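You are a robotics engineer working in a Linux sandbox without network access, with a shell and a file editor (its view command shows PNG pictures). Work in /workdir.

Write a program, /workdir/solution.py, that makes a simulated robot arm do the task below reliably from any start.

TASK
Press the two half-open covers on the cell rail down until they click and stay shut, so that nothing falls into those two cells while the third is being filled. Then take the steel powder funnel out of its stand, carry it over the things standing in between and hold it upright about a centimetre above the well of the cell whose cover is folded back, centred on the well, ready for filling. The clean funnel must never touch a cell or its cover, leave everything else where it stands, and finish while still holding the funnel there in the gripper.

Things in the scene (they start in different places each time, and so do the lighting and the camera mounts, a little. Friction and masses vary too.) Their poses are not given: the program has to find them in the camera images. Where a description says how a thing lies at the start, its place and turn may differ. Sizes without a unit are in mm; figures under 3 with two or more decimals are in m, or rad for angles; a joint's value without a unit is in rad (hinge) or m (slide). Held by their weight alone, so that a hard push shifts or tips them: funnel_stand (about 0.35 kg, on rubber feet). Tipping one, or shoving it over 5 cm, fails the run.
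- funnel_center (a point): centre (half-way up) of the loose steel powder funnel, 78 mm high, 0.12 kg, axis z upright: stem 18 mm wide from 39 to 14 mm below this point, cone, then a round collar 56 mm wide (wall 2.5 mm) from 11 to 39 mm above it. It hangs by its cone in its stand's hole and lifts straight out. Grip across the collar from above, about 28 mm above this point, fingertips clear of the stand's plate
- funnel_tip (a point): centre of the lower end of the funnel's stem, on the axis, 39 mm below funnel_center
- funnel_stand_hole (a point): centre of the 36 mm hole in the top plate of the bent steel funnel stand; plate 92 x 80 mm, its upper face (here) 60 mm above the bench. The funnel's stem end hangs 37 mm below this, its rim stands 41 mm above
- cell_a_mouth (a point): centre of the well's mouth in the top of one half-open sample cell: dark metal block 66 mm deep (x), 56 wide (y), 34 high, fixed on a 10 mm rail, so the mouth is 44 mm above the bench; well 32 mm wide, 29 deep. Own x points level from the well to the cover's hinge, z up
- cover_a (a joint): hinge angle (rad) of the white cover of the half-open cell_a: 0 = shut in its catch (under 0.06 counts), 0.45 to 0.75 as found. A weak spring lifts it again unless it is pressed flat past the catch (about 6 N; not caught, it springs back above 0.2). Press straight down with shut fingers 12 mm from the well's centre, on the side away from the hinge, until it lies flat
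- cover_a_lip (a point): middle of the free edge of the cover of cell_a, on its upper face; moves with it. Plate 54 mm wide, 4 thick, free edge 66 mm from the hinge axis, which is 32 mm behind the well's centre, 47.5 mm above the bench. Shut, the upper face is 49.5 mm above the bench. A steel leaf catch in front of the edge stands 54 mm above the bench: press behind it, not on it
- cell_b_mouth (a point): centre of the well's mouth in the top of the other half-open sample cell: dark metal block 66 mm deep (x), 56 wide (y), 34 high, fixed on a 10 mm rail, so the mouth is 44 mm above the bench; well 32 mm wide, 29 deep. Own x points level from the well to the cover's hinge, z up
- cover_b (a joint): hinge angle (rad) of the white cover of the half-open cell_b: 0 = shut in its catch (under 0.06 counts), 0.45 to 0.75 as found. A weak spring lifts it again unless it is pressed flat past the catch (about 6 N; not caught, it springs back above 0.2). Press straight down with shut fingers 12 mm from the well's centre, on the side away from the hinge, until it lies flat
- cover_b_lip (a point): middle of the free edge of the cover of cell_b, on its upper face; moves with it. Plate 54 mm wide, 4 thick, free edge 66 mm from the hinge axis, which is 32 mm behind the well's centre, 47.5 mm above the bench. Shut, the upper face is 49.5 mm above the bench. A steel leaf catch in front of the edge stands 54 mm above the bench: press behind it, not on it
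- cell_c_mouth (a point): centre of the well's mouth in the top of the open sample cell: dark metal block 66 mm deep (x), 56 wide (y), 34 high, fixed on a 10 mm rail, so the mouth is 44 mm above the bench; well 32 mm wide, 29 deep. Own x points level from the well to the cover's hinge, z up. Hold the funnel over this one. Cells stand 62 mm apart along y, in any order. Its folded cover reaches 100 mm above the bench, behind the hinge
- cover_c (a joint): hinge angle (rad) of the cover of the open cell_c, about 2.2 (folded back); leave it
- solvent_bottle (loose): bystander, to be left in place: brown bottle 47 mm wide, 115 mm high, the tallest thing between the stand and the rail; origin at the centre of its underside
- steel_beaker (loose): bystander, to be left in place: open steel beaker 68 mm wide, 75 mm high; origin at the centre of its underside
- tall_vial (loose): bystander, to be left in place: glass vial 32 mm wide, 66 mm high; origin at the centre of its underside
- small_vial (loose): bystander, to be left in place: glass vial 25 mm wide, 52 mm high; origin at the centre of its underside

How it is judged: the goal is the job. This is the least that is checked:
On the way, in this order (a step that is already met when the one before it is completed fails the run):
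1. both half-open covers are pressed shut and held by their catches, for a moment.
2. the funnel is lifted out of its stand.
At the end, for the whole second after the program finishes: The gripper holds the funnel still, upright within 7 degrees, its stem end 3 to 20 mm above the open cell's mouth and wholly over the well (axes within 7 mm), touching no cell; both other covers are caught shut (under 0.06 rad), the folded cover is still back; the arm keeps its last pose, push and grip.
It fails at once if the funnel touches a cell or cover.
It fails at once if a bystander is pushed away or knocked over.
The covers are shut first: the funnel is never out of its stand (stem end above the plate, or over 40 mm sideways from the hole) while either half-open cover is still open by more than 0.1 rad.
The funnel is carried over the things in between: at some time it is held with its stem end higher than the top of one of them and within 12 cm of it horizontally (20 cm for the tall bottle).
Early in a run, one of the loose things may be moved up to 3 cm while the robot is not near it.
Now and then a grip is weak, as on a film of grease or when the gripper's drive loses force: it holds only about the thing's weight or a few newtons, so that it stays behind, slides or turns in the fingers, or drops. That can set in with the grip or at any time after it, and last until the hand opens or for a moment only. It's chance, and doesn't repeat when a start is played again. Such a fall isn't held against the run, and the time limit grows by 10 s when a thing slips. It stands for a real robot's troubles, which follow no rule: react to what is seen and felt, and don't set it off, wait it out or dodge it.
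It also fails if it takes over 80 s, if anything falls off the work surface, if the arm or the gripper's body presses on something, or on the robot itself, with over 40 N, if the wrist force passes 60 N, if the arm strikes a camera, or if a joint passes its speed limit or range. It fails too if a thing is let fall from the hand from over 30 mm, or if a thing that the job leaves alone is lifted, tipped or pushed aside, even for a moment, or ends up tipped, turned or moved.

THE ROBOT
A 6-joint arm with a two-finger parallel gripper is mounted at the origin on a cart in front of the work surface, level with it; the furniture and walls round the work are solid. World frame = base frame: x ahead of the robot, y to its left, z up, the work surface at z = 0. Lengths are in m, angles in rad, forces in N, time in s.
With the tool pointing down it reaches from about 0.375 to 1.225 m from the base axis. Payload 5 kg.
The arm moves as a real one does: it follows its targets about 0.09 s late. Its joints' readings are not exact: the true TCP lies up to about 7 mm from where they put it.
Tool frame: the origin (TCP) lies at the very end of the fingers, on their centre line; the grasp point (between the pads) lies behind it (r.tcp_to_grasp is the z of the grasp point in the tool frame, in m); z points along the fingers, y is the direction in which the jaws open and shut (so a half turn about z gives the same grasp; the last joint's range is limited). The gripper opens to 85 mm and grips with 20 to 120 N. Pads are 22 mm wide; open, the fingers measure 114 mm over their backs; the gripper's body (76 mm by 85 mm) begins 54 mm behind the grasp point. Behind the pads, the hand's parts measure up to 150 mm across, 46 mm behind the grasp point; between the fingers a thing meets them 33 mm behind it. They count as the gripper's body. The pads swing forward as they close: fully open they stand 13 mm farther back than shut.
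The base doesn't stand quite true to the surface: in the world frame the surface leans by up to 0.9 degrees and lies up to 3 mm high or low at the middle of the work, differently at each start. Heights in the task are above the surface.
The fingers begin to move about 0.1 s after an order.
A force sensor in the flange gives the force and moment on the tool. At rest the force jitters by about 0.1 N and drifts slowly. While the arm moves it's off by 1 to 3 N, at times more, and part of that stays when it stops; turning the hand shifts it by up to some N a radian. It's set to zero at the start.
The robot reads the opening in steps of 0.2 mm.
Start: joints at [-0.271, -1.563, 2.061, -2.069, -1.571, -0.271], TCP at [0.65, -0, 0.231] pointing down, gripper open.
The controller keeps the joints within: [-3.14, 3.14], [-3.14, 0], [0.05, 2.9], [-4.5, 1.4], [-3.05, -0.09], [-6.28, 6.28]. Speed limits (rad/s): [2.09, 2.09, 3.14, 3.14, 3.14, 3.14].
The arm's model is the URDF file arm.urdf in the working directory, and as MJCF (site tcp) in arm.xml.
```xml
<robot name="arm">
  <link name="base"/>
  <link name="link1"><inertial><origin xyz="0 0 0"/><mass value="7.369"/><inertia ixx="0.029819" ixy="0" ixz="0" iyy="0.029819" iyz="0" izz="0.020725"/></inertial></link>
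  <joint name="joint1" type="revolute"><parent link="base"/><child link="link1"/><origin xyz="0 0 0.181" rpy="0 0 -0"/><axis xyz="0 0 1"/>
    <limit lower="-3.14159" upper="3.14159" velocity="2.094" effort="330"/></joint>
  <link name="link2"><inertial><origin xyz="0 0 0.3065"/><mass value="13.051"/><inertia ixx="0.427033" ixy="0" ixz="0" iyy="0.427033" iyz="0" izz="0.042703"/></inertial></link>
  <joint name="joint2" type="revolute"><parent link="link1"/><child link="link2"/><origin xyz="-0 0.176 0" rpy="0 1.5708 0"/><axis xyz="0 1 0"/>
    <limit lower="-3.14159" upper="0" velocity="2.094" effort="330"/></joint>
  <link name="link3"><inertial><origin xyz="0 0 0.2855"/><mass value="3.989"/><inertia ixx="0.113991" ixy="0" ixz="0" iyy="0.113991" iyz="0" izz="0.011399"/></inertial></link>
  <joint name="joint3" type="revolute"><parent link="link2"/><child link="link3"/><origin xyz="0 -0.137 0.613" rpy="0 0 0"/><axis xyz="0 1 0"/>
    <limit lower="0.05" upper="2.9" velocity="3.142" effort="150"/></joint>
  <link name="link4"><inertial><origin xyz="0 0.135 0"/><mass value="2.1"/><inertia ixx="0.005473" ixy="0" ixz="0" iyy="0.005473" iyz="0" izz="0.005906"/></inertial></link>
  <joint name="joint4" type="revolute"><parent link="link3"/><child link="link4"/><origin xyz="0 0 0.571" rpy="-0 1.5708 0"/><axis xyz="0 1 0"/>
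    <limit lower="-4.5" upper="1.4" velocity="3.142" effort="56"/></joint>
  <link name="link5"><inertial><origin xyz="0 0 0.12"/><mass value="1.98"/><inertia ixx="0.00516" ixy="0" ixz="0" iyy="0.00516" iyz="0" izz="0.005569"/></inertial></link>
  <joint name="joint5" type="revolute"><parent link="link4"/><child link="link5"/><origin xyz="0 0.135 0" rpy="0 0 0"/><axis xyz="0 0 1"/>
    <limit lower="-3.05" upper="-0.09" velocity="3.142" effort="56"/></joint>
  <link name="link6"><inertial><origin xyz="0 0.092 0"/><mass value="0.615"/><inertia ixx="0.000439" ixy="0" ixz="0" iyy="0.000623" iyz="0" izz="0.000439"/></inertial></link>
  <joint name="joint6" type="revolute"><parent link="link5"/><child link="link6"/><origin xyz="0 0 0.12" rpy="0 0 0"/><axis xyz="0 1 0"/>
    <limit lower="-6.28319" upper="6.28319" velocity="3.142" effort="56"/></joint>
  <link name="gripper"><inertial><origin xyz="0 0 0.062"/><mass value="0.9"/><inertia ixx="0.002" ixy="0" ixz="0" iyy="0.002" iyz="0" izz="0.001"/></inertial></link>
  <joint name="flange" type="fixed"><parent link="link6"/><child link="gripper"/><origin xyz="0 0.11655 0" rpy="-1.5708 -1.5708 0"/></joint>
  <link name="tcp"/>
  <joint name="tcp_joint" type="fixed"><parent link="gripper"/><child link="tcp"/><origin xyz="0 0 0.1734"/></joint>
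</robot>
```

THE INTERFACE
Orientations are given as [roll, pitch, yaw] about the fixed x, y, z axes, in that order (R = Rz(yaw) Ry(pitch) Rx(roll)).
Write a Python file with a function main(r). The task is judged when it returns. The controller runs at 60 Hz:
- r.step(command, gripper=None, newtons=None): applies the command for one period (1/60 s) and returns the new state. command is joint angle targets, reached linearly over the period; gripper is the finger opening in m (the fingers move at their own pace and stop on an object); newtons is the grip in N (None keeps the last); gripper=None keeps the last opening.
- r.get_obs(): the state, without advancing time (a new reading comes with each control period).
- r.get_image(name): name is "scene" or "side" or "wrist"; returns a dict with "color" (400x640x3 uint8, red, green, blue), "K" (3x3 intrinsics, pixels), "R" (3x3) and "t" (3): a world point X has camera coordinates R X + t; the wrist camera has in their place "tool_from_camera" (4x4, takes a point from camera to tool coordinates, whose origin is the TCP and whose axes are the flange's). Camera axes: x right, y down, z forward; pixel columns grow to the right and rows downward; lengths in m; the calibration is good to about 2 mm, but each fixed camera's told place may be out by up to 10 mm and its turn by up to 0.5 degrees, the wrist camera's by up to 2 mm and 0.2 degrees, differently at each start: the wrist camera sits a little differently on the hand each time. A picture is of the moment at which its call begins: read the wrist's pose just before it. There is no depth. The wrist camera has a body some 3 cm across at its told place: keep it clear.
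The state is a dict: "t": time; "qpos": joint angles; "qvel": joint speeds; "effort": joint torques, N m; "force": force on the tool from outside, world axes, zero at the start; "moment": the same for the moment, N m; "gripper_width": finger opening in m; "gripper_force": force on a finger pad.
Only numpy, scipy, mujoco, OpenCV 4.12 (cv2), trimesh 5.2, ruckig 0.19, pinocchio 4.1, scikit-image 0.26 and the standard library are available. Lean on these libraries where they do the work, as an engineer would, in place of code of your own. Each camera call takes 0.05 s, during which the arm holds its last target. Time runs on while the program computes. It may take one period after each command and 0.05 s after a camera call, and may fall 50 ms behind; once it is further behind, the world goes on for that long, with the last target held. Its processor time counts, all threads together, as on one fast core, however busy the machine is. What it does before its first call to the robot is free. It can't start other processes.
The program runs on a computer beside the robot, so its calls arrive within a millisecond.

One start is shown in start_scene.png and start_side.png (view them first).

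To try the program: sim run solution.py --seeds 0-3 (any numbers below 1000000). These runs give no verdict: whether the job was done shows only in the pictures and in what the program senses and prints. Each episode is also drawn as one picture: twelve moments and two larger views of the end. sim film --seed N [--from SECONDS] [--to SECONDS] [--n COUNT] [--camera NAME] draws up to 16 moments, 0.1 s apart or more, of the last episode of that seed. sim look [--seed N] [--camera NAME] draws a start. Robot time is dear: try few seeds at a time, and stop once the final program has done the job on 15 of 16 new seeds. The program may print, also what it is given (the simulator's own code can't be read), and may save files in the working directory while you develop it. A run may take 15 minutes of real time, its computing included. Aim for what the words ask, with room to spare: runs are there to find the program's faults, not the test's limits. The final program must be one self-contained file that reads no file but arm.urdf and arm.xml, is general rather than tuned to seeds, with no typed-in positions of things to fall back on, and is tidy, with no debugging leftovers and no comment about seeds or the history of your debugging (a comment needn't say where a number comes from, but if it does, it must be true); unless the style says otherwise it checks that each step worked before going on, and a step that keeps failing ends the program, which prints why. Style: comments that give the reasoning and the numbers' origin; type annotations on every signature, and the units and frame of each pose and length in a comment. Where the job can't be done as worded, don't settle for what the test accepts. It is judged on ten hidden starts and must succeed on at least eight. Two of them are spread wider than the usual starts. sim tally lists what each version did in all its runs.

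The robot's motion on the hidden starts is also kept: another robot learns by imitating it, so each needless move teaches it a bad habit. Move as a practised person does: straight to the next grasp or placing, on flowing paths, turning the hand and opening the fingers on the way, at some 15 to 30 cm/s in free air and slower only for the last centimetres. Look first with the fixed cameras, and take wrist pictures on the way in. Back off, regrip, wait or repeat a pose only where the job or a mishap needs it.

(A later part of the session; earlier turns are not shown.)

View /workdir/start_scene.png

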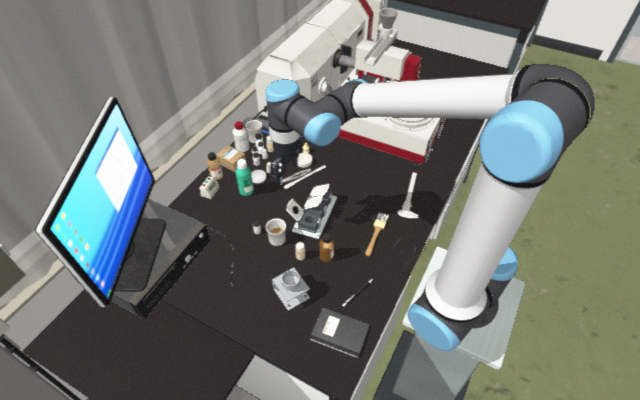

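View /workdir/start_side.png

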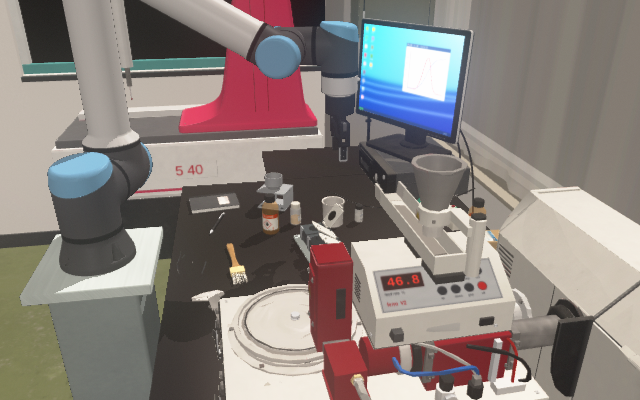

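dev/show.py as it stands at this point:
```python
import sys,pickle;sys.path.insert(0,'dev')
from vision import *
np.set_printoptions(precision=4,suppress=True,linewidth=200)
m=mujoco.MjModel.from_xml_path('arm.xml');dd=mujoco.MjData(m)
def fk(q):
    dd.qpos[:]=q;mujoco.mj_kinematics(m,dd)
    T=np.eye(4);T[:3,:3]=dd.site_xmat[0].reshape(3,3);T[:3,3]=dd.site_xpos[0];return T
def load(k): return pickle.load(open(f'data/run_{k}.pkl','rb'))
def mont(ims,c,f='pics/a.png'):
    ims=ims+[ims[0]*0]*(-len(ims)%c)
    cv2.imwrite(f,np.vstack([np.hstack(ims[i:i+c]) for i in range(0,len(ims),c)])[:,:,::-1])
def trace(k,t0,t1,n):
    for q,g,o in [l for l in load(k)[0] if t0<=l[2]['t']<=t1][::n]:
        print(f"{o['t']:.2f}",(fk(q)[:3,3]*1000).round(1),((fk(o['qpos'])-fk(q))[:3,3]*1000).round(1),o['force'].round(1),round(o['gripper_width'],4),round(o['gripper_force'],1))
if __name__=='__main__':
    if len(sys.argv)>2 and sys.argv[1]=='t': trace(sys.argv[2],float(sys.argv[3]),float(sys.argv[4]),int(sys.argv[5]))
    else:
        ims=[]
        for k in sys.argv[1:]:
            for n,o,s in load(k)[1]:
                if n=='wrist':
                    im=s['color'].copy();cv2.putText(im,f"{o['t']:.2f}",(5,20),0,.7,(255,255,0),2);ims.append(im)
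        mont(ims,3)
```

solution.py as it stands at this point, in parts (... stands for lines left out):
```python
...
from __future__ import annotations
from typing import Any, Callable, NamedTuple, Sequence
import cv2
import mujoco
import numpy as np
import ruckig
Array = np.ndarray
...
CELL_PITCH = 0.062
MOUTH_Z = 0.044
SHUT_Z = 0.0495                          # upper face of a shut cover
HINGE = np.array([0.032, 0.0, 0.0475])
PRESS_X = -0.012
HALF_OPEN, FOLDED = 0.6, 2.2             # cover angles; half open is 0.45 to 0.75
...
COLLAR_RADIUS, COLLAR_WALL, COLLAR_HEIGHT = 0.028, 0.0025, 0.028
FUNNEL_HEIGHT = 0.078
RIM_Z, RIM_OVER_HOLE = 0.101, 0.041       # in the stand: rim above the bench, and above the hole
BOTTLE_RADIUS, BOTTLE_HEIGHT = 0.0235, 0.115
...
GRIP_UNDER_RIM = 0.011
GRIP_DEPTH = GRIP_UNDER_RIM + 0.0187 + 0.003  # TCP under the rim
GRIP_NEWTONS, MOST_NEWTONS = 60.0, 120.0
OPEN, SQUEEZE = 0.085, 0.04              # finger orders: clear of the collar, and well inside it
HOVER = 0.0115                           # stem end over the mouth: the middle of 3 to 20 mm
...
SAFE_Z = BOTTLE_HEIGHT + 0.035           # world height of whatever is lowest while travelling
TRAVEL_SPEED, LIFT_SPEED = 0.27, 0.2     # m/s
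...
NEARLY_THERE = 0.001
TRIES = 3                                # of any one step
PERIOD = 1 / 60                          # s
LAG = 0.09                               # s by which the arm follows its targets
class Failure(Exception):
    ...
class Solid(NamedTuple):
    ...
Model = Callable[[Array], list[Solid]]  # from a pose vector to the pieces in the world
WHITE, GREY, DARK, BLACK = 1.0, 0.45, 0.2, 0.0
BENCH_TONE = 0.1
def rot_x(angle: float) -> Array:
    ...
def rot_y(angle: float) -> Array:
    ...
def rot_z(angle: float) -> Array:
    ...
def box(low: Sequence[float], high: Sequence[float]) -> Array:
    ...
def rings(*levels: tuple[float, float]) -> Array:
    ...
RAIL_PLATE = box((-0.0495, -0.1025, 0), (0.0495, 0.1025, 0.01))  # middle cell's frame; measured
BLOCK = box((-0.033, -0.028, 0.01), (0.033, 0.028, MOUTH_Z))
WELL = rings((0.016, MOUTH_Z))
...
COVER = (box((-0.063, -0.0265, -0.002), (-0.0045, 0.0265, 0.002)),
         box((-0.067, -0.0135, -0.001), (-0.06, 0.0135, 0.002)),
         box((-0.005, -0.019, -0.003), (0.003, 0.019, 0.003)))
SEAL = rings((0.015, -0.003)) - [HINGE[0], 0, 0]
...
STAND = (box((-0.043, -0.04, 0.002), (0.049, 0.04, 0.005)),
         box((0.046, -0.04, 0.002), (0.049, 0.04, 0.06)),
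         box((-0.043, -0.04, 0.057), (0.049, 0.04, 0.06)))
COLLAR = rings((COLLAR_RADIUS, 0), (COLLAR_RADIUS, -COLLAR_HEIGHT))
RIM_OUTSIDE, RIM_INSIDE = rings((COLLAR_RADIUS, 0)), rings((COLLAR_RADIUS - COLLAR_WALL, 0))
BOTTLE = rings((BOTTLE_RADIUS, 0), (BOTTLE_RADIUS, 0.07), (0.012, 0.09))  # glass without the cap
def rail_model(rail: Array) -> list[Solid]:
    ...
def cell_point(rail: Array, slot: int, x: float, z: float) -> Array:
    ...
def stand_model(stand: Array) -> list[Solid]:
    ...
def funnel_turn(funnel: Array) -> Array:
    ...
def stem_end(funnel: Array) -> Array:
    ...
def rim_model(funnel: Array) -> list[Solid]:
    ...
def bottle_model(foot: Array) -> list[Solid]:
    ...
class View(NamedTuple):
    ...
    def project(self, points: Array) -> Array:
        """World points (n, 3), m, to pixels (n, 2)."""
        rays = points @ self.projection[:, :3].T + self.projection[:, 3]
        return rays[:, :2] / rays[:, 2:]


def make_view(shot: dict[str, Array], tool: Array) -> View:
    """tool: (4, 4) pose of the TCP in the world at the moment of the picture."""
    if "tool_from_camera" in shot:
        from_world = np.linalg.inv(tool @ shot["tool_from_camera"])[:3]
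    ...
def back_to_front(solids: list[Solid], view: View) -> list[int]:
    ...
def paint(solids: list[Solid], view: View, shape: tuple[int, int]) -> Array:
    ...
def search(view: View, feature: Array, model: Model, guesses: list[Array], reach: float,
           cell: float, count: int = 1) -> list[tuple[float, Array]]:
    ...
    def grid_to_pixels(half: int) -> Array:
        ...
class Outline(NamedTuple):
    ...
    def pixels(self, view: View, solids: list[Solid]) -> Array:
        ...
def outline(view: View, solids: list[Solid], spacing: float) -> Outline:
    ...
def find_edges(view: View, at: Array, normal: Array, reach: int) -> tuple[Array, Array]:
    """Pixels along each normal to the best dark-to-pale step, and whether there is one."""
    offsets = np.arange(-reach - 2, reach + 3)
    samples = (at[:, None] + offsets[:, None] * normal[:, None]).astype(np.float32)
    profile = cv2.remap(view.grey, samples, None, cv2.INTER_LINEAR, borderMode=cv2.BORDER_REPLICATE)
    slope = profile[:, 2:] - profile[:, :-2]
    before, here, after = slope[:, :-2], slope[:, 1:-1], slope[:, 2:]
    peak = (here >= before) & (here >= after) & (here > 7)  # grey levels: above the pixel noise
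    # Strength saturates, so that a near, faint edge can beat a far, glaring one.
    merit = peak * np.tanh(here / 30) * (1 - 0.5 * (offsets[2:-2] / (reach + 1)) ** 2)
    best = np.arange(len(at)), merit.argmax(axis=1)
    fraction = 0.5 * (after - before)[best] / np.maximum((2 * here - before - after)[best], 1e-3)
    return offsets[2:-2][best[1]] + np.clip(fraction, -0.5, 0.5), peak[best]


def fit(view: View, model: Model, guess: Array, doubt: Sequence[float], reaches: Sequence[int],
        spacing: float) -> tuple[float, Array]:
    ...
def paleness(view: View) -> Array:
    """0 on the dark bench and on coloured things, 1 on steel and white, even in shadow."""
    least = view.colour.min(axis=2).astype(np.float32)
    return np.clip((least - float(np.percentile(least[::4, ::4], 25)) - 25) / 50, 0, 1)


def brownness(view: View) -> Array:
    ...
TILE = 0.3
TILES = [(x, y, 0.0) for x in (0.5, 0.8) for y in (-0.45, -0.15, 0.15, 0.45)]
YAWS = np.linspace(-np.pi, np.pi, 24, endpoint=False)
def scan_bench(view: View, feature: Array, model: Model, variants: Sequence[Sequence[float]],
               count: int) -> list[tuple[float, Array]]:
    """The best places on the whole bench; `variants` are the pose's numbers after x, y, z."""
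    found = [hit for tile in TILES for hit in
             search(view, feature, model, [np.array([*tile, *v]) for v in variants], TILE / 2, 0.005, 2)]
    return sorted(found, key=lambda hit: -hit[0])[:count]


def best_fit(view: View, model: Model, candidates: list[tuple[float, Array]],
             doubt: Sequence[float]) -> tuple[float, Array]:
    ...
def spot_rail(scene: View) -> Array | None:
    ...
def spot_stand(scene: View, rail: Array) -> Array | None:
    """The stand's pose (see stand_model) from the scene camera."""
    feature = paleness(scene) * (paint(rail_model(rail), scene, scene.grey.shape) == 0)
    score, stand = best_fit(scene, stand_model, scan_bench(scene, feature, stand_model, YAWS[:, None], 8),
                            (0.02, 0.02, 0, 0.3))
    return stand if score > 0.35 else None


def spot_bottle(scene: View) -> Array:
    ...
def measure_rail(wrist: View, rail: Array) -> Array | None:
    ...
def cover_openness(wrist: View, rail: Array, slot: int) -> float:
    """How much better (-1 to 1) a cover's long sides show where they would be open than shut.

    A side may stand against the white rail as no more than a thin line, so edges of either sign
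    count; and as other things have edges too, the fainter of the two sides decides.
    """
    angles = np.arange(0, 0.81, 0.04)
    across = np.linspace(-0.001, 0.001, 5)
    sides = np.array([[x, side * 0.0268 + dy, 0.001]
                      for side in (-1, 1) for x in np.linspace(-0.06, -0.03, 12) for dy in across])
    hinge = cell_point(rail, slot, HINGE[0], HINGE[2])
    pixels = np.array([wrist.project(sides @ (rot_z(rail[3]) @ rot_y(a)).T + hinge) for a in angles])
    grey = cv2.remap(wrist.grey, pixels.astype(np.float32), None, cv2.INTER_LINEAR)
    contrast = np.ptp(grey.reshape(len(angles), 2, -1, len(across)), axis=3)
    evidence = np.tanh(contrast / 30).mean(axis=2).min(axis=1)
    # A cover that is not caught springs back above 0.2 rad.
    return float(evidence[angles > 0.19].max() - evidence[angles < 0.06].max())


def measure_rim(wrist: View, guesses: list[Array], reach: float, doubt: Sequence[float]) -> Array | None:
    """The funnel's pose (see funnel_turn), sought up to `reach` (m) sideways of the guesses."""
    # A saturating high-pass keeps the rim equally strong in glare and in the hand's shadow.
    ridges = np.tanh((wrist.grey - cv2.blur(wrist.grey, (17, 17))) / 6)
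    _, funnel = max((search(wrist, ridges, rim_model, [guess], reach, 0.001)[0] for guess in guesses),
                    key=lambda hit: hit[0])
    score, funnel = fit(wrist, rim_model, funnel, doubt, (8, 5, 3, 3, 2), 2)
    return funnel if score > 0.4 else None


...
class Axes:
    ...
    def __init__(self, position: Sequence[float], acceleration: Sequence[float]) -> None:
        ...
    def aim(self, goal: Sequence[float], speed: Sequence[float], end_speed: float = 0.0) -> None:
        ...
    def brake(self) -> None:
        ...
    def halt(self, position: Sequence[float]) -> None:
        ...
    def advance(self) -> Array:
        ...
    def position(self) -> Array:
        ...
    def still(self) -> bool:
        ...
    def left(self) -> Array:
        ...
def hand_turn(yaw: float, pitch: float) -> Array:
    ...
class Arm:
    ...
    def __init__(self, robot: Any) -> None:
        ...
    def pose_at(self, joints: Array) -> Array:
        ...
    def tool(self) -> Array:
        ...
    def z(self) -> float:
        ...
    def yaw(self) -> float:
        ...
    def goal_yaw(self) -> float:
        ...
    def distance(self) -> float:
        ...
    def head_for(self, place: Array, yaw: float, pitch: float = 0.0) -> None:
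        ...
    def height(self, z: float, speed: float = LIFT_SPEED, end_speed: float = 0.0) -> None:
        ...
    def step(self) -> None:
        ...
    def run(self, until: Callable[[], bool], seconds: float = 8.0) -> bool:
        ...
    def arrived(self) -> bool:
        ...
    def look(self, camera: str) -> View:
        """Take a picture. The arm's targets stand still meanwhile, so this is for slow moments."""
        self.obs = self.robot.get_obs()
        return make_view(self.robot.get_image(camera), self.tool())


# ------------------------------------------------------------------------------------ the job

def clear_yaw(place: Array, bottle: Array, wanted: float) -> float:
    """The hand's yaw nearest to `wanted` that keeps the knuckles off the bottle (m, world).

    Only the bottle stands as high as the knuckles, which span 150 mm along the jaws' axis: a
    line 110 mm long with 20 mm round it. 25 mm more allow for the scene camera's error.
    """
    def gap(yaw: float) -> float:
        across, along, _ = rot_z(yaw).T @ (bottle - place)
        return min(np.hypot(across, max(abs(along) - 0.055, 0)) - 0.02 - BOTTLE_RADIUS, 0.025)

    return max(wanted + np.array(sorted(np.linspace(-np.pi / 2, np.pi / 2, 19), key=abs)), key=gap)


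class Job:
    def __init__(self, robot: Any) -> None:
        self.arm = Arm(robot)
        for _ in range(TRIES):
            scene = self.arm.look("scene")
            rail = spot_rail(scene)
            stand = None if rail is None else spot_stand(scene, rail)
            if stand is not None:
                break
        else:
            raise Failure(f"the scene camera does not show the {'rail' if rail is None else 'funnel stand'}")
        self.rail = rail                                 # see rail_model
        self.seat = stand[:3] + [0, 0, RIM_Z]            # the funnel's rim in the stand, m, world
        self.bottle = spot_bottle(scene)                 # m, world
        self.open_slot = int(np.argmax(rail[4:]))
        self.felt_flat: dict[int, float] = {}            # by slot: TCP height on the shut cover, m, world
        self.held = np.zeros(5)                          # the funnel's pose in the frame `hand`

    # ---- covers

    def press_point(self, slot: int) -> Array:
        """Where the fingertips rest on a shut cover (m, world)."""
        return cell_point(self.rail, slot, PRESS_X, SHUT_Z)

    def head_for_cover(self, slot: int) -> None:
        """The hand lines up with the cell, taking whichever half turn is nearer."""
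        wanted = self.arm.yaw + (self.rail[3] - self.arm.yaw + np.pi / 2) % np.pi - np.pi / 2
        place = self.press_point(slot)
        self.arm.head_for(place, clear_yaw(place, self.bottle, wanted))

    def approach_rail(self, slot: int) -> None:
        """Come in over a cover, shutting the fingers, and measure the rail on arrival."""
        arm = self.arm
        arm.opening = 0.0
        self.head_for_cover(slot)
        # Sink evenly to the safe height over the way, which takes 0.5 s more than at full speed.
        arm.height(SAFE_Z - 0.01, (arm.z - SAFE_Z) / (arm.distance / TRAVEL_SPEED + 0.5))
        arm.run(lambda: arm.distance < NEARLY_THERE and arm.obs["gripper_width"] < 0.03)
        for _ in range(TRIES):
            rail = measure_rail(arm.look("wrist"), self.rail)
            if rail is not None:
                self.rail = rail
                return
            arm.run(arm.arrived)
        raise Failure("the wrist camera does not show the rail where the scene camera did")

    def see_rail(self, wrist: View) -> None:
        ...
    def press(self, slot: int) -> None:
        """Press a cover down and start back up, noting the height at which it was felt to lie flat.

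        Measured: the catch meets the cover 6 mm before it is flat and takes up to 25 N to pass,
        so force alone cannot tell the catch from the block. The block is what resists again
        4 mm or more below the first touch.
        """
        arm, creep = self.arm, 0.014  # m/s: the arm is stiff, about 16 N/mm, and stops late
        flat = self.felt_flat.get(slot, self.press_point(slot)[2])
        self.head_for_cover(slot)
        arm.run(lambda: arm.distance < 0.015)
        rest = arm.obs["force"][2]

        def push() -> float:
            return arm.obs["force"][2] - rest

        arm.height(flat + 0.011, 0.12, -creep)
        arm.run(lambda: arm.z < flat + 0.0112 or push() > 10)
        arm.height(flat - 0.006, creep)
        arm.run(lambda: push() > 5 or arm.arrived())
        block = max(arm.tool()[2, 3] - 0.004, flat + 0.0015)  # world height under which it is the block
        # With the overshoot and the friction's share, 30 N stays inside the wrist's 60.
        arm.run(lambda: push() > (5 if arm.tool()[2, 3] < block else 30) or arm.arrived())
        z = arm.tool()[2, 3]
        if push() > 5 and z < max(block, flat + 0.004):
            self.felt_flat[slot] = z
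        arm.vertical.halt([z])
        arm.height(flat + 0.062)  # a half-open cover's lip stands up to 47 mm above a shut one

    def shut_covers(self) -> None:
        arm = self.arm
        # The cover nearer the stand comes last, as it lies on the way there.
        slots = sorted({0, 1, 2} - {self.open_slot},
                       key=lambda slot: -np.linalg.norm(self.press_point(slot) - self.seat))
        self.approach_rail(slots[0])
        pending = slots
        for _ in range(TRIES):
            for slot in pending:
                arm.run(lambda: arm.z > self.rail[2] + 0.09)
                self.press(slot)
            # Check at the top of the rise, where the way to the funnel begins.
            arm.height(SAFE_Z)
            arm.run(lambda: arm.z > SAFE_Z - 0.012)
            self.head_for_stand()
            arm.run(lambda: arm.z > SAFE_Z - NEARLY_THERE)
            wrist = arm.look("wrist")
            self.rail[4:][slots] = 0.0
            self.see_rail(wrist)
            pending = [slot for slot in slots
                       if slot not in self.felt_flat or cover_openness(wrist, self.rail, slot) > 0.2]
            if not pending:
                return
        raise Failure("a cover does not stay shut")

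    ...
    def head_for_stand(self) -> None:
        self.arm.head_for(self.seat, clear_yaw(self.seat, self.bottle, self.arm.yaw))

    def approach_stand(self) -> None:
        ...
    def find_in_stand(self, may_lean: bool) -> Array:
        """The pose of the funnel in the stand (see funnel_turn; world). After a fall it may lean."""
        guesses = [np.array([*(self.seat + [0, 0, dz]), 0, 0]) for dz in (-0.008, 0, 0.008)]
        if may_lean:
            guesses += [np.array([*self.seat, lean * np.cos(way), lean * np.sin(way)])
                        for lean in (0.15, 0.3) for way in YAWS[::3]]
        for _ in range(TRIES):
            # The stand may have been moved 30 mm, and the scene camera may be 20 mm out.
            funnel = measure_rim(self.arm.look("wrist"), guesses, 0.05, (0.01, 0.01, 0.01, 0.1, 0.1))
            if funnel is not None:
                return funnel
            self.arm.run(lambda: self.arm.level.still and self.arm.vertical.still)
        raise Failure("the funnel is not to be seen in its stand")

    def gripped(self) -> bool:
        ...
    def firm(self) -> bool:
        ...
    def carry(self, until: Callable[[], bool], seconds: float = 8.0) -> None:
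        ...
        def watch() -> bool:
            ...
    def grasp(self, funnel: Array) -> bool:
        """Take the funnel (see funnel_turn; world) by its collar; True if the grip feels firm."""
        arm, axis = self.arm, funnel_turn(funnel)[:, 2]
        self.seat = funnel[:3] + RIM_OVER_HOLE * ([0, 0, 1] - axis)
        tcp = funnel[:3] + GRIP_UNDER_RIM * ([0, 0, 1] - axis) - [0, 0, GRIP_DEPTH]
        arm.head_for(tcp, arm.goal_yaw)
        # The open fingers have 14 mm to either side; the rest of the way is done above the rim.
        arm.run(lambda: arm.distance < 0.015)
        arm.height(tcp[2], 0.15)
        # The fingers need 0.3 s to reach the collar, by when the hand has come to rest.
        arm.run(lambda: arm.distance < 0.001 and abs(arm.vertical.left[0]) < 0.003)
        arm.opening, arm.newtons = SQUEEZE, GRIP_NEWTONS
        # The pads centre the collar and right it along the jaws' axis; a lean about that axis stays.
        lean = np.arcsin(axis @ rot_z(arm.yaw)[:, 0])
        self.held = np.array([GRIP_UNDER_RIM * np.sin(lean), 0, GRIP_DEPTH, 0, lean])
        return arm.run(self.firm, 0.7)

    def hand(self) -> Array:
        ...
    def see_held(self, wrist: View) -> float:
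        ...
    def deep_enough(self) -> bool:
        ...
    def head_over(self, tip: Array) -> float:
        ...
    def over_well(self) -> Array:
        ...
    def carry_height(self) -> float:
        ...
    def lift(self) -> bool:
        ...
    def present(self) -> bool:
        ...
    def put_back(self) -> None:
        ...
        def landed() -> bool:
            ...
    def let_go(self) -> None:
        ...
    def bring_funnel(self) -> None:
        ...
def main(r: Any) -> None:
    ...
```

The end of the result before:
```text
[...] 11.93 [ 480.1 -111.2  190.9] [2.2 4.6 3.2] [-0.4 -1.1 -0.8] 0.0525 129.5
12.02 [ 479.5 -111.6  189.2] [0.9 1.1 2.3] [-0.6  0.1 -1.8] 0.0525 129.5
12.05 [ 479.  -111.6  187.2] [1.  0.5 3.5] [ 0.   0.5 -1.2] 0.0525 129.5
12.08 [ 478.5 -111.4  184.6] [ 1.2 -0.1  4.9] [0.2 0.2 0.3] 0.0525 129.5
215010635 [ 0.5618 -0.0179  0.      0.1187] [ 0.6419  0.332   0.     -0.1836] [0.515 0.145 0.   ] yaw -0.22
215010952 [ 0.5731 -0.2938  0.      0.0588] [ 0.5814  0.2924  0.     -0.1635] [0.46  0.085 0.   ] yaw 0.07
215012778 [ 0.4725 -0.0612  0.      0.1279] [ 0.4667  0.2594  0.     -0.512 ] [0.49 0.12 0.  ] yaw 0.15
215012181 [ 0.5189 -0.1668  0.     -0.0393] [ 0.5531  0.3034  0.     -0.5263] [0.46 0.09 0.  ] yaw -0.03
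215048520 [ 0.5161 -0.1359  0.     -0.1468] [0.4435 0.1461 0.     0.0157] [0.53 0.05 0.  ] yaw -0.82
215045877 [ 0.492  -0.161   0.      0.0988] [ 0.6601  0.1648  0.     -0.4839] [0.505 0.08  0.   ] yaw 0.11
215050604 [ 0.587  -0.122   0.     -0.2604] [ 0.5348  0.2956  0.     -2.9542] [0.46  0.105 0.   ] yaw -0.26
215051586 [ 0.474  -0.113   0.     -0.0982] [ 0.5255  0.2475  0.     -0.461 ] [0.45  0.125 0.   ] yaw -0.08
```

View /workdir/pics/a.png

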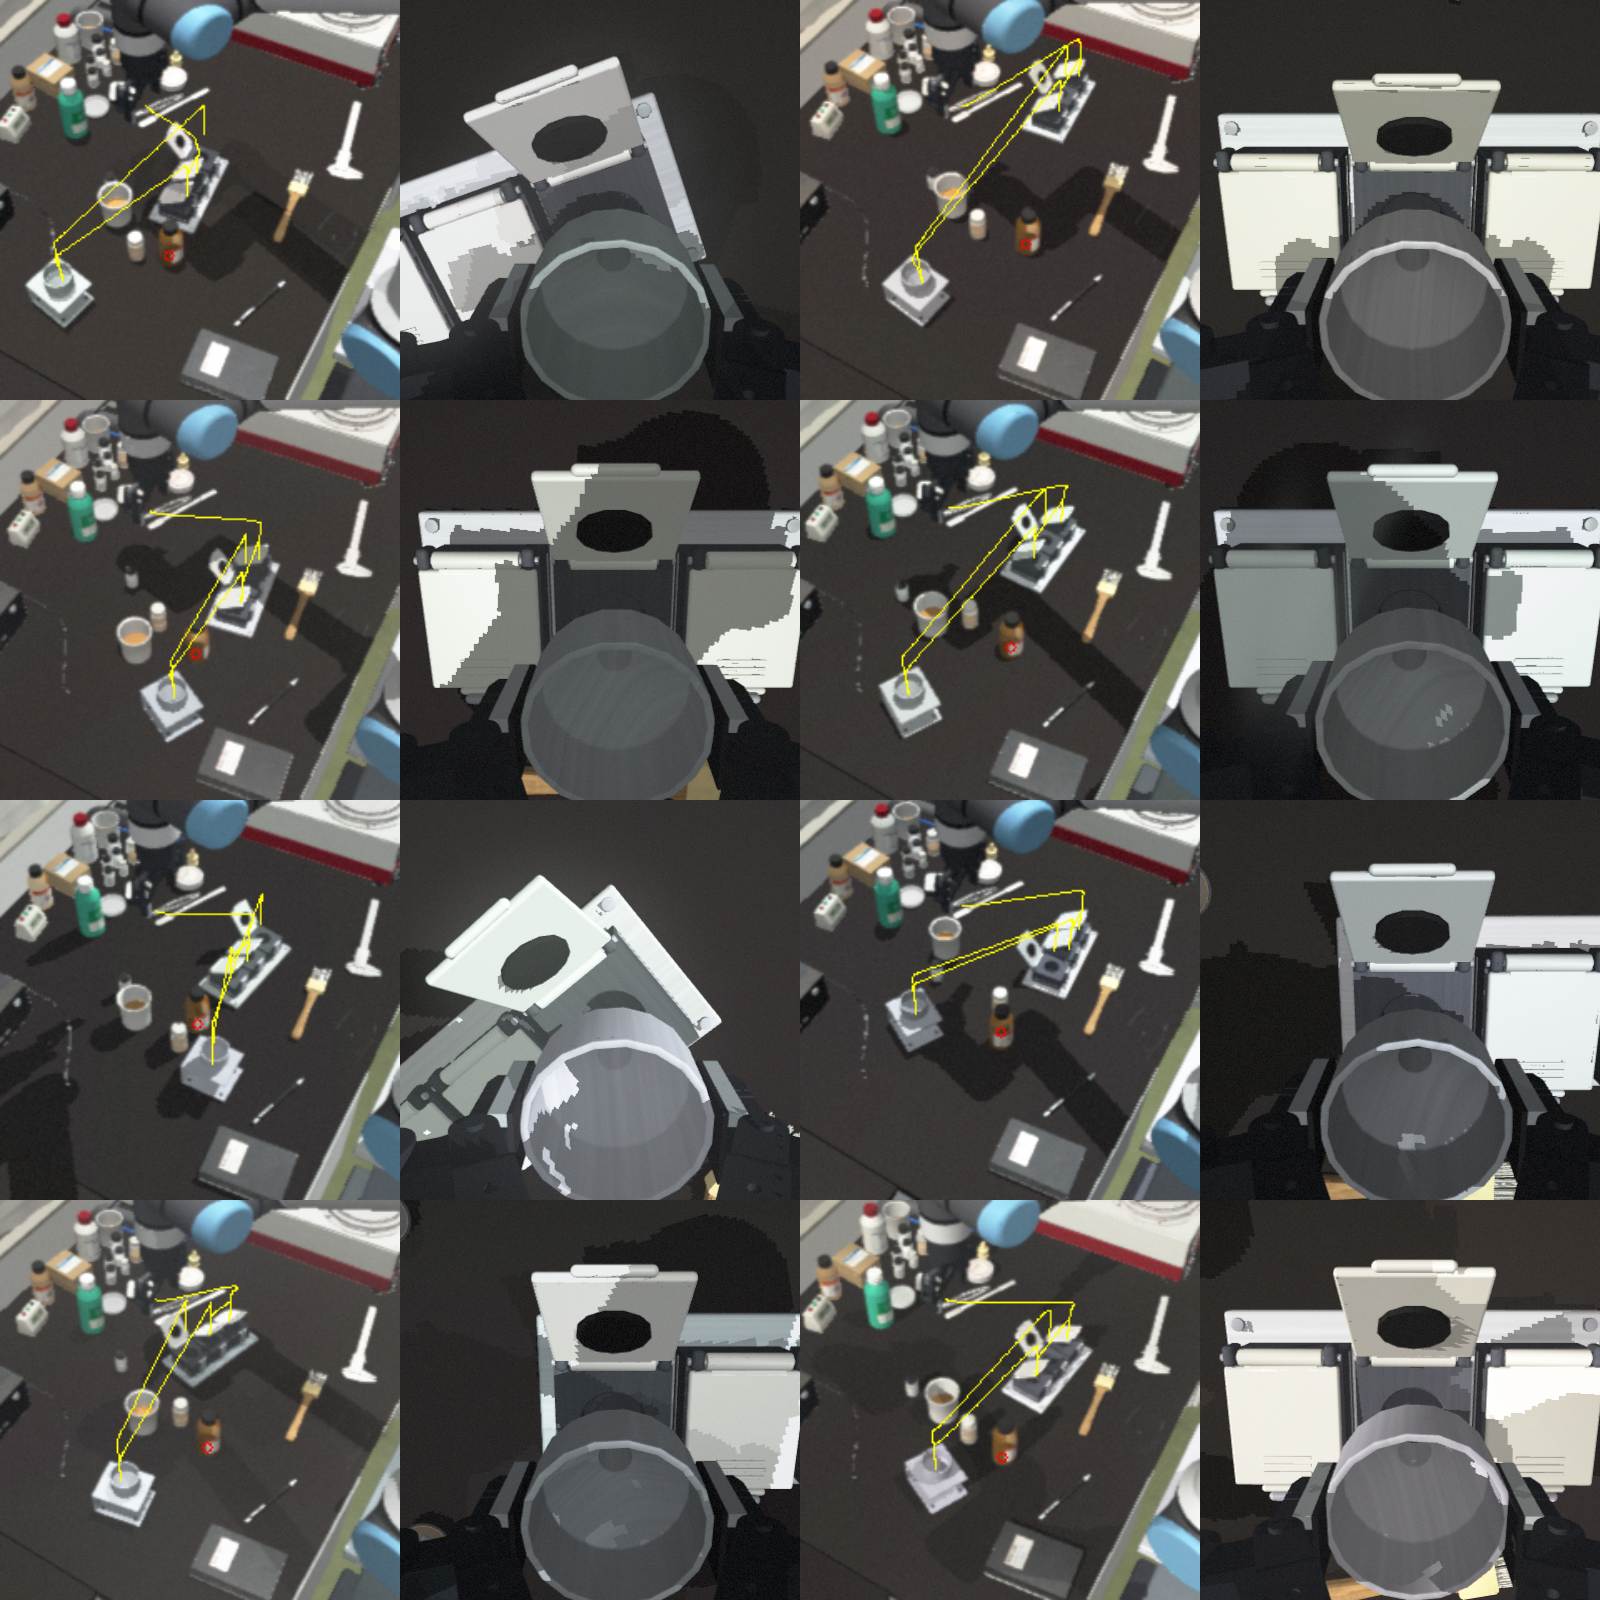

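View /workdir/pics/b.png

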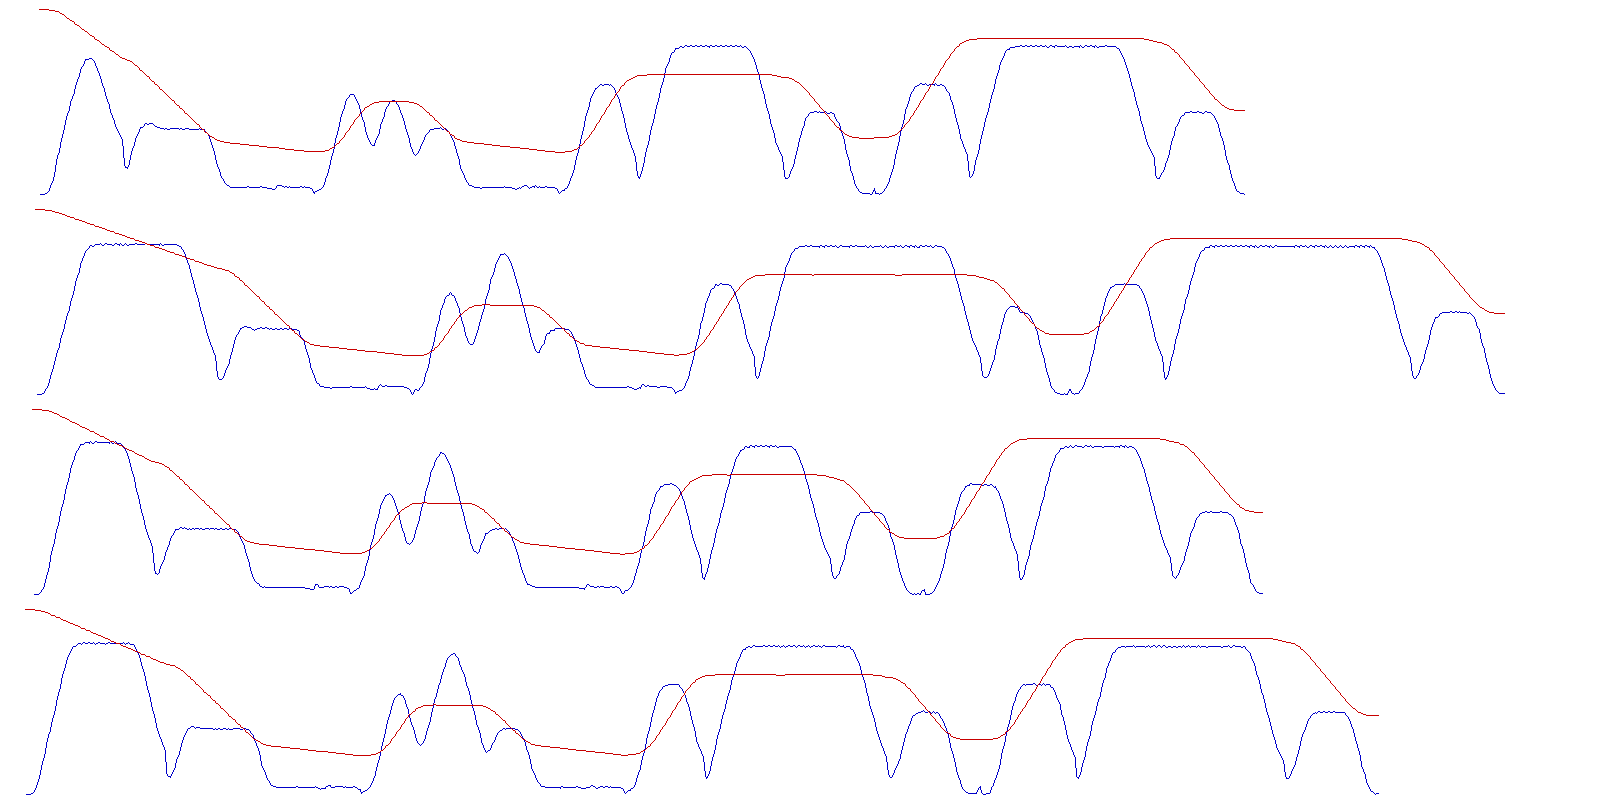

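```bash
cd /workdir; cat > dev/t12.py <<'E'
import sys,glob;sys.path.insert(0,'.')
import solution as S, numpy as np,cv2
from show import load,fk,mont
rng=np.random.default_rng(0)
last={}
of,ob=S.fit,S.best_fit
def f(*a):
    x=of(*a);last['s']=round(x[0],2);return x
def b(*a):
    x=ob(*a);last['b']=round(x[0],2);return x
S.fit,S.best_fit=f,b
dim=float(sys.argv[1]) if len(sys.argv)>1 else 1
for fn in sorted(glob.glob('data/run_21[45]*')):
    sh=[x for x in load(fn[9:-4])[1] if x[0]!='side']
    if dim!=1:
        for n,o,s in sh: s['color']=np.clip(s['color']*dim+rng.normal(0,1.5,s['color'].shape),0,255).astype(np.uint8)
    V=[S.make_view(s,fk(o['qpos'])) for n,o,s in sh]
    r0=S.spot_rail(V[0]);o=[last['b']]
    if r0 is None: print(fn,'NO RAIL',o);continue
    st=S.spot_stand(V[0],r0);o+=[last['b']]
    rail=S.measure_rail(V[1],r0);o+=['railw',last['s']]
    if st is None or rail is None: print(fn,'NONE',o);continue
    e=[]
    for i in range(10):
        q=S.measure_rail(V[1],r0+rng.uniform(-1,1,7)*[.015,.015,.01,.04,.08,.08,.05]);e.append(99 if q is None else np.linalg.norm(q[:3]-rail[:3])*1e3)
    o+=[round(float(max(e)),1)]
    if len(V)>=7 and sh[3][1]['gripper_width']>.07:
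        e=[]
        for i in range(8):
            c=st[:3]+[0,0,.101]+(i>0)*rng.uniform(-1,1,3)*[.02,.02,.006]
            q=S.measure_rim(V[3],[np.array([*(c+[0,0,z]),0,0]) for z in (-.012,-.006,0,.006,.012)],.05,(.01,.01,.01,.1,.1))
            if i==0:q0=q;o+=['rim',last['s']]
            e.append(99 if q is None or q0 is None else np.linalg.norm(q[:3]-q0[:3])*1e3)
        o+=[round(float(max(e)),1),'held']
        j=S.Job.__new__(S.Job);T=[]
        for v,x in zip(V[-3:],sh[-3:]):
            j.held=np.array([0,0,.0327,0,0]);j.hand=lambda:fk(x[1]['qpos'])@np.diag([1.,-1,-1,1]);j.see_held(v);o+=[last['s']];T.append(S.stem_end(j.held))
        o+=[round(float(np.linalg.norm(T[2]-T[1]))*1e3,1)]
    print(fn[9:-4],*o)
E
python dev/t12.py; echo; python dev/t12.py 0.7
```

```text
214333268 0.49 0.8 railw 0.76 0.2
214335446 0.58 0.57 railw 0.74 0.1
214344691 0.59 0.78 railw 0.84 0.1 rim 0.87 0.1 held 0.89 0.83 0.8 0.5
214345108 0.58 0.67 railw 0.7 0.1 rim 0.74 0.2 held 0.73 0.66 0.55 0.2
214365676 0.51 0.65 railw 0.73 0.2 rim 0.75 99.0 held 0.78 0.75 0.76 0.0
214366830 0.68 0.72 railw 0.83 0.1 rim 0.79 0.1 held 0.84 0.79 0.83 0.1
214377560 0.56 0.8 railw 0.84 0.1 rim 0.84 0.2 held 0.81 0.8 0.81 0.2
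214377750 0.45 0.51 railw 0.78 0.2 rim 0.72 0.1 held 0.72 0.68 0.66 0.3
214534575 0.67 0.78 railw 0.61 0.1
214539695 0.47 0.72 railw 0.85 0.1 rim 0.79 0.1 held 0.76 0.76 0.74 0.1
214539803 0.61 0.73 railw 0.84 0.0 rim 0.88 0.1 held 0.83 0.79 0.81 0.3
214554766 0.47 0.76 railw 0.85 0.3 rim 0.73 0.1 held 0.77 0.72 0.77 0.1
214572997 0.52 0.64 railw 0.78 0.9 rim 0.88 0.1 held 0.84 0.8 0.79 0.0
214577439 0.53 0.72 railw 0.76 0.2 rim 0.77 0.1 held 0.79 0.73 0.67 0.1
214593382 0.53 0.61 railw 0.56 1.0 rim 0.48 5.1 held 0.69 0.69 0.7 0.1
214639684 0.61 0.71 railw 0.74 0.2 rim 0.79 0.2 held 0.76 0.75 0.74 0.1
214851951 0.67 0.78 railw 0.74 0.2
214885130 0.45 0.51 railw 0.74 0.4
214889249 0.56 0.8 railw 0.81 0.3
214964196 0.61 0.73 railw 0.8 0.2 rim 0.82 0.1 held 0.78 0.74 0.77 0.1
215010635 0.4 0.71 railw 0.8 0.1 rim 0.82 0.1 held 0.78 0.77 0.77 0.4
215010952 0.57 0.75 railw 0.8 0.2 rim 0.82 0.1 held 0.87 0.85 0.86 0.2
215012181 0.63 0.71 railw 0.66 0.1 rim 0.74 0.3 held 0.76 0.71 0.72 0.3
215012778 0.41 0.69 railw 0.65 0.3 rim 0.77 0.1 held 0.77 0.76 0.66 0.4
215045877 0.47 0.56 railw 0.69 0.7 rim 0.76 0.1 held 0.84 0.81 0.72 0.3
215048520 0.45 0.8 railw 0.8 1.4 rim 0.91 0.1 held 0.82 0.81 0.82 0.1
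215050604 0.62 0.66 railw 0.75 0.0 rim 0.77 0.1 held 0.81 0.82 0.81 0.1
215051586 0.47 0.81 railw 0.74 0.4 rim 0.81 0.1 held 0.74 0.75 0.68 0.3

214333268 0.46 0.73 railw 0.76 0.2
214335446 0.45 0.49 railw 0.74 0.1
214344691 0.55 0.54 railw 0.84 0.1 rim 0.86 0.1 held 0.89 0.84 0.79 0.6
214345108 0.46 0.55 railw 0.69 0.1 rim 0.65 0.3 held 0.7 0.47 0.31 3.0
214365676 0.49 0.53 railw 0.73 0.2 rim 0.75 99.0 held 0.78 0.74 0.77 0.0
214366830 0.65 0.62 railw 0.83 0.1 rim 0.76 0.1 held 0.84 0.77 0.83 0.1
214377560 0.55 0.69 railw 0.84 0.1 rim 0.83 0.2 held 0.81 0.8 0.82 0.2
214377750 0.37 0.41 railw 0.77 0.3 rim 0.72 0.1 held 0.7 0.64 0.49 0.3
214534575 0.61 0.69 railw 0.6 0.1
214539695 0.45 0.53 railw 0.82 0.2 rim 0.79 0.1 held 0.74 0.71 0.72 0.1
214539803 0.59 0.6 railw 0.84 0.1 rim 0.88 0.1 held 0.82 0.8 0.81 0.3
214554766 0.45 0.68 railw 0.84 0.4 rim 0.72 0.1 held 0.77 0.7 0.76 0.1
214572997 0.41 0.51 railw 0.78 0.9 rim 0.87 0.1 held 0.84 0.79 0.78 0.1
214577439 0.48 0.62 railw 0.77 0.1 rim 0.77 0.0 held 0.77 0.66 0.6 0.6
214593382 0.55 0.58 railw 0.56 0.9 rim 0.49 0.4 held 0.7 0.68 0.69 0.0
214639684 0.61 0.62 railw 0.75 0.2 rim 0.79 0.2 held 0.77 0.76 0.74 0.2
214851951 0.6 0.69 railw 0.75 0.1
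214885130 0.37 0.41 railw 0.75 0.5
214889249 0.55 0.69 railw 0.8 0.2
214964196 0.59 0.6 railw 0.81 0.1 rim 0.83 0.1 held 0.79 0.73 0.77 0.1
215010635 0.38 0.6 railw 0.8 0.0 rim 0.81 0.1 held 0.79 0.78 0.77 0.3
215010952 0.57 0.61 railw 0.8 0.1 rim 0.8 0.1 held 0.87 0.85 0.86 0.1
215012181 0.63 0.58 railw 0.64 0.1 rim 0.73 0.1 held 0.76 0.72 0.71 0.5
215012778 0.35 0.58 railw 0.68 0.4 rim 0.74 0.1 held 0.75 0.74 0.57 0.6
data/run_215045877.pkl NONE [0.49, 0.35, 'railw', 0.72]
215048520 0.47 0.6 railw 0.8 0.2 rim 0.9 0.1 held 0.81 0.8 0.8 0.1
215050604 0.53 0.57 railw 0.74 0.2 rim 0.76 0.1 held 0.79 0.82 0.83 0.2
215051586 0.51 0.73 railw 0.71 0.4 rim 0.78 0.1 held 0.74 0.76 0.67 0.2
```

```bash
cd /workdir; python - <<'E'
s=open('solution.py').read()
def rep(a,b):
    global s
    assert s.count(a)==1,(a,s.count(a)); s=s.replace(a,b)
rep('''    samples = (at[:, None] + offsets[:, None] * normal[:, None]).astype(np.float32)
    profile = cv2.remap(view.grey, samples, None, cv2.INTER_LINEAR, borderMode=cv2.BORDER_REPLICATE)
''','''    across = at[:, None] + offsets[:, None] * normal[:, None]
    along = (normal[:, ::-1] * [1, -1])[:, None]
    # Averaging along the edge lowers the noise without blurring the step.
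    profile = np.mean([view.sample(across + side * along) for side in (-1, 0, 1)], axis=0)
''')
rep("(here > 7)  # grey levels: above the pixel noise","(here > 4)  # grey levels: just above the noise")
rep('''        return rays[:, :2] / rays[:, 2:]
''','''        return rays[:, :2] / rays[:, 2:]

    def sample(self, pixels: Array) -> Array:
        """Grey levels (n, m) at pixels (n, m, 2)."""
        return cv2.remap(self.grey, pixels.astype(np.float32), None, cv2.INTER_LINEAR,
                         borderMode=cv2.BORDER_REPLICATE)
''')
rep('''    grey = cv2.remap(wrist.grey, pixels.astype(np.float32), None, cv2.INTER_LINEAR)
    contrast = np.ptp(grey.reshape(''','''    contrast = np.ptp(wrist.sample(pixels).reshape(''')
rep('''    return np.clip((least - float(np.percentile(least[::4, ::4], 25)) - 25) / 50, 0, 1)
''','''    # A quarter of the picture is bench or darker, and a twentieth is white.
    bench, white = map(float, np.percentile(least[::4, ::4], (25, 95)))
    return np.clip(((least - bench) / (white - bench) - 0.12) / 0.25, 0, 1)
''')
rep('''    return sorted(found, key=lambda hit: -hit[0])[:count]
''','''
    def in_picture(pose: Array) -> bool:
        pixels = view.project(np.vstack([solid.corners for solid in model(pose)]))
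        return bool(np.all((pixels > 0) & (pixels < view.grey.shape[::-1])))

    return sorted((hit for hit in found if in_picture(hit[1])), key=lambda hit: -hit[0])[:count]
''')
rep('''    _, funnel = max((search(wrist, ridges, rim_model, [guess], reach, 0.001)[0] for guess in guesses),
                    key=lambda hit: hit[0])
    score, funnel = fit(wrist, rim_model, funnel, doubt, (8, 5, 3, 3, 2), 2)
''','''    hits = sorted((hit for guess in guesses for hit in search(wrist, ridges, rim_model, [guess], reach, 0.001, 2)),
                  key=lambda hit: -hit[0])
    score, funnel = max((fit(wrist, rim_model, pose, doubt, (8, 5, 3, 2), 2) for _, pose in hits[:4]),
                        key=lambda hit: hit[0])
''')
rep("return stand if score > 0.35","return stand if score > 0.3")
rep("for dz in (-0.008, 0, 0.008)]","for dz in np.linspace(-0.012, 0.012, 5)]")
a=s.index("def clear_yaw(");b=s.index("class Job:")
s=s[:a]+'''def clear_yaw(places: Sequence[Array], bottle: Array, wanted: float) -> float:
    """The hand's yaw nearest to `wanted` that keeps the knuckles off the bottle at all the places.

    Places and bottle are in m, world. Only the bottle's cap, 17 mm in radius (measured), stands
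    as high as the knuckles, which span 150 mm along the jaws' axis: a line 110 mm long with 20 mm
    round it. A gap of 20 mm is enough for the scene camera's error.
    """
    def gap(yaw: float) -> float:
        across, along, _ = ((bottle - np.array(places)) @ rot_z(yaw)).T
        return min(np.hypot(across, np.maximum(np.abs(along) - 0.055, 0)).min() - 0.02 - 0.017, 0.02)

    return max(wanted + np.array(sorted(np.linspace(-np.pi / 2, np.pi / 2, 19), key=abs)), key=gap)


'''+s[b:]
rep('''        """The hand lines up with the cell, taking whichever half turn is nearer."""
        wanted = self.arm.yaw + (self.rail[3] - self.arm.yaw + np.pi / 2) % np.pi - np.pi / 2
        place = self.press_point(slot)
        self.arm.head_for(place, clear_yaw(place, self.bottle, wanted))
''','''        self.arm.head_for(self.press_point(slot), self.press_yaw)
''')
rep('''        self.open_slot = int(np.argmax(rail[4:]))
''','''        self.open_slot = int(np.argmax(rail[4:]))
        # The cover nearer the stand comes last, as it lies on the way there.
        self.slots = sorted({0, 1, 2} - {self.open_slot},
                            key=lambda slot: -np.linalg.norm(self.press_point(slot) - self.seat))
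        # The hand lines up with the cells, by whichever half turn is nearer, unless the bottle is in the way.
        lined_up = self.arm.yaw + (rail[3] - self.arm.yaw + np.pi / 2) % np.pi - np.pi / 2
        self.press_yaw = clear_yaw([self.press_point(slot) for slot in self.slots], self.bottle, lined_up)
''')
rep('''        arm = self.arm
        # The cover nearer the stand comes last, as it lies on the way there.
        slots = sorted({0, 1, 2} - {self.open_slot},
                       key=lambda slot: -np.linalg.norm(self.press_point(slot) - self.seat))
''','''        arm, slots = self.arm, self.slots
''')
rep("clear_yaw(self.seat, self.bottle, self.arm.yaw)","clear_yaw([self.seat], self.bottle, self.arm.yaw)")
rep("arm.head_for(tcp, arm.goal_yaw)","arm.head_for(tcp, clear_yaw([tcp], self.bottle, arm.goal_yaw))")
rep('''    def head_for_cover(self, slot: int) -> None:
        self.arm.head_for(self.press_point(slot), self.press_yaw)

''','')
s=s.replace("self.head_for_cover(slot)","arm.head_for(self.press_point(slot), self.press_yaw)")
open('solution.py','w').write(s)
E
python dev/t12.py; echo; python dev/t12.py 0.6
```

```text
214333268 0.48 0.83 railw 0.76 0.3
214335446 0.6 0.62 railw 0.75 0.1
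214344691 0.54 0.83 railw 0.85 0.2 rim 0.33 0.1 held 0.47 0.83 0.13 0.5
214345108 0.61 0.77 railw 0.73 0.1 rim 0.29 0.2 held 0.6 0.33 0.16 0.1
214365676 0.51 0.71 railw 0.74 0.2 rim 0.74 0.1 held 0.43 0.43 0.43 0.0
214366830 0.67 0.76 railw 0.84 0.1 rim 0.54 0.3 held 0.53 0.8 0.85 0.1
214377560 0.54 0.83 railw 0.84 0.1 rim 0.86 0.3 held 0.46 0.49 0.17 0.2
214377750 0.46 0.58 railw 0.79 0.2 rim 0.28 0.2 held 0.16 0.73 0.72 0.6
214534575 0.66 0.79 railw 0.62 0.2
214539695 0.44 0.82 railw 0.86 0.1 rim 0.19 0.3 held 0.71 0.38 0.59 0.2
214539803 0.57 0.75 railw 0.83 0.0 rim 0.35 0.1 held 0.23 0.45 0.46 0.3
214554766 0.46 0.78 railw 0.85 0.4 rim 0.17 0.3 held 0.12 0.12 0.13 0.1
214572997 0.54 0.74 railw 0.79 0.8 rim 0.31 0.1 held 0.14 0.22 0.17 0.0
214577439 0.52 0.76 railw 0.78 0.1 rim 0.23 0.1 held 0.5 0.47 0.46 0.0
214593382 0.49 0.65 railw 0.58 0.7 rim 0.53 12.5 held 0.43 0.11 0.47 0.1
214639684 0.59 0.76 railw 0.75 0.1 rim 0.32 0.1 held 0.12 0.4 0.43 0.1
214851951 0.66 0.79 railw 0.74 0.2
214885130 0.46 0.58 railw 0.72 0.4
214889249 0.54 0.83 railw 0.8 0.3
214964196 0.57 0.75 railw 0.82 0.1 rim 0.1 0.1 held 0.39 0.23 0.4 0.1
215010635 0.39 0.79 railw 0.81 0.0 rim 0.15 0.1 held 0.26 0.15 0.19 0.1
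215010952 0.54 0.79 railw 0.8 0.2 rim 0.21 0.1 held 0.45 0.46 0.23 0.1
215012181 0.59 0.77 railw 0.69 0.1 rim 0.32 0.3 held 0.76 0.42 0.48 0.2
215012778 0.43 0.77 railw 0.7 0.2 rim 0.14 0.2 held 0.43 0.76 0.19 0.5
215045877 0.42 0.7 railw 0.71 0.7 rim 0.34 0.1 held 0.15 0.46 0.17 0.4
data/run_215048520.pkl NO RAIL [0.11]
215050604 0.64 0.73 railw 0.75 0.0 rim 0.77 0.1 held 0.46 0.47 0.21 0.1
215051586 0.43 0.85 railw 0.74 0.5 rim 0.58 0.3 held 0.18 0.41 0.18 0.3

214333268 0.47 0.83 railw 0.76 0.2
214335446 0.6 0.61 railw 0.75 0.0
214344691 0.54 0.83 railw 0.84 0.2 rim 0.31 0.2 held 0.43 0.85 0.8 0.5
214345108 0.61 0.77 railw 0.7 0.1 rim 0.3 0.4 held 0.33 0.68 0.58 0.4
214365676 0.5 0.71 railw 0.73 0.2 rim 0.74 0.1 held 0.43 0.43 0.42 0.1
214366830 0.67 0.76 railw 0.83 0.1 rim 0.52 0.1 held 0.84 0.79 0.46 0.1
214377560 0.54 0.82 railw 0.84 0.1 rim 0.84 0.3 held 0.48 0.49 0.48 0.2
214377750 0.46 0.57 railw 0.78 0.2 rim 0.11 0.1 held 0.72 0.68 0.67 1.1
214534575 0.66 0.79 railw 0.61 0.1
214539695 0.44 0.82 railw 0.86 0.1 rim 0.14 0.2 held 0.41 0.43 0.41 0.1
214539803 0.57 0.75 railw 0.82 0.1 rim 0.29 0.1 held 0.13 0.46 0.47 0.3
214554766 0.46 0.79 railw 0.86 0.1 rim 0.17 0.3 held 0.12 0.12 0.76 0.2
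214572997 0.54 0.74 railw 0.79 0.9 rim 0.11 0.2 held 0.14 0.21 0.13 0.1
214577439 0.52 0.77 railw 0.81 0.1 rim 0.27 0.2 held 0.46 0.46 0.7 0.4
214593382 0.49 0.65 railw 0.57 0.7 rim 0.51 0.5 held 0.22 0.5 0.66 0.1
214639684 0.6 0.76 railw 0.75 0.1 rim 0.27 0.1 held 0.14 0.43 0.46 0.1
214851951 0.66 0.79 railw 0.75 0.1
214885130 0.46 0.57 railw 0.74 0.3
214889249 0.54 0.82 railw 0.8 0.2
214964196 0.57 0.75 railw 0.81 0.2 rim 0.3 0.1 held 0.15 0.12 0.39 0.1
215010635 0.39 0.8 railw 0.81 0.0 rim 0.27 0.1 held 0.46 0.76 0.43 0.2
215010952 0.54 0.78 railw 0.8 0.1 rim 0.18 0.1 held 0.46 0.46 0.46 0.0
215012181 0.59 0.77 railw 0.67 0.1 rim 0.33 0.1 held 0.58 0.14 0.6 0.3
215012778 0.43 0.76 railw 0.69 0.3 rim 0.14 0.3 held 0.43 0.4 0.1 0.4
215045877 0.42 0.7 railw 0.71 0.7 rim 0.1 0.1 held 0.46 0.47 0.21 0.4
215048520 0.4 0.85 railw 0.82 1.3 rim 0.13 0.3 held 0.53 0.53 0.52 0.1
215050604 0.64 0.8 railw 0.75 0.1 rim 0.77 0.2 held 0.47 0.46 0.8 0.1
215051586 0.43 0.84 railw 0.73 0.3 rim 0.59 0.2 held 0.31 0.41 0.18 0.2
```

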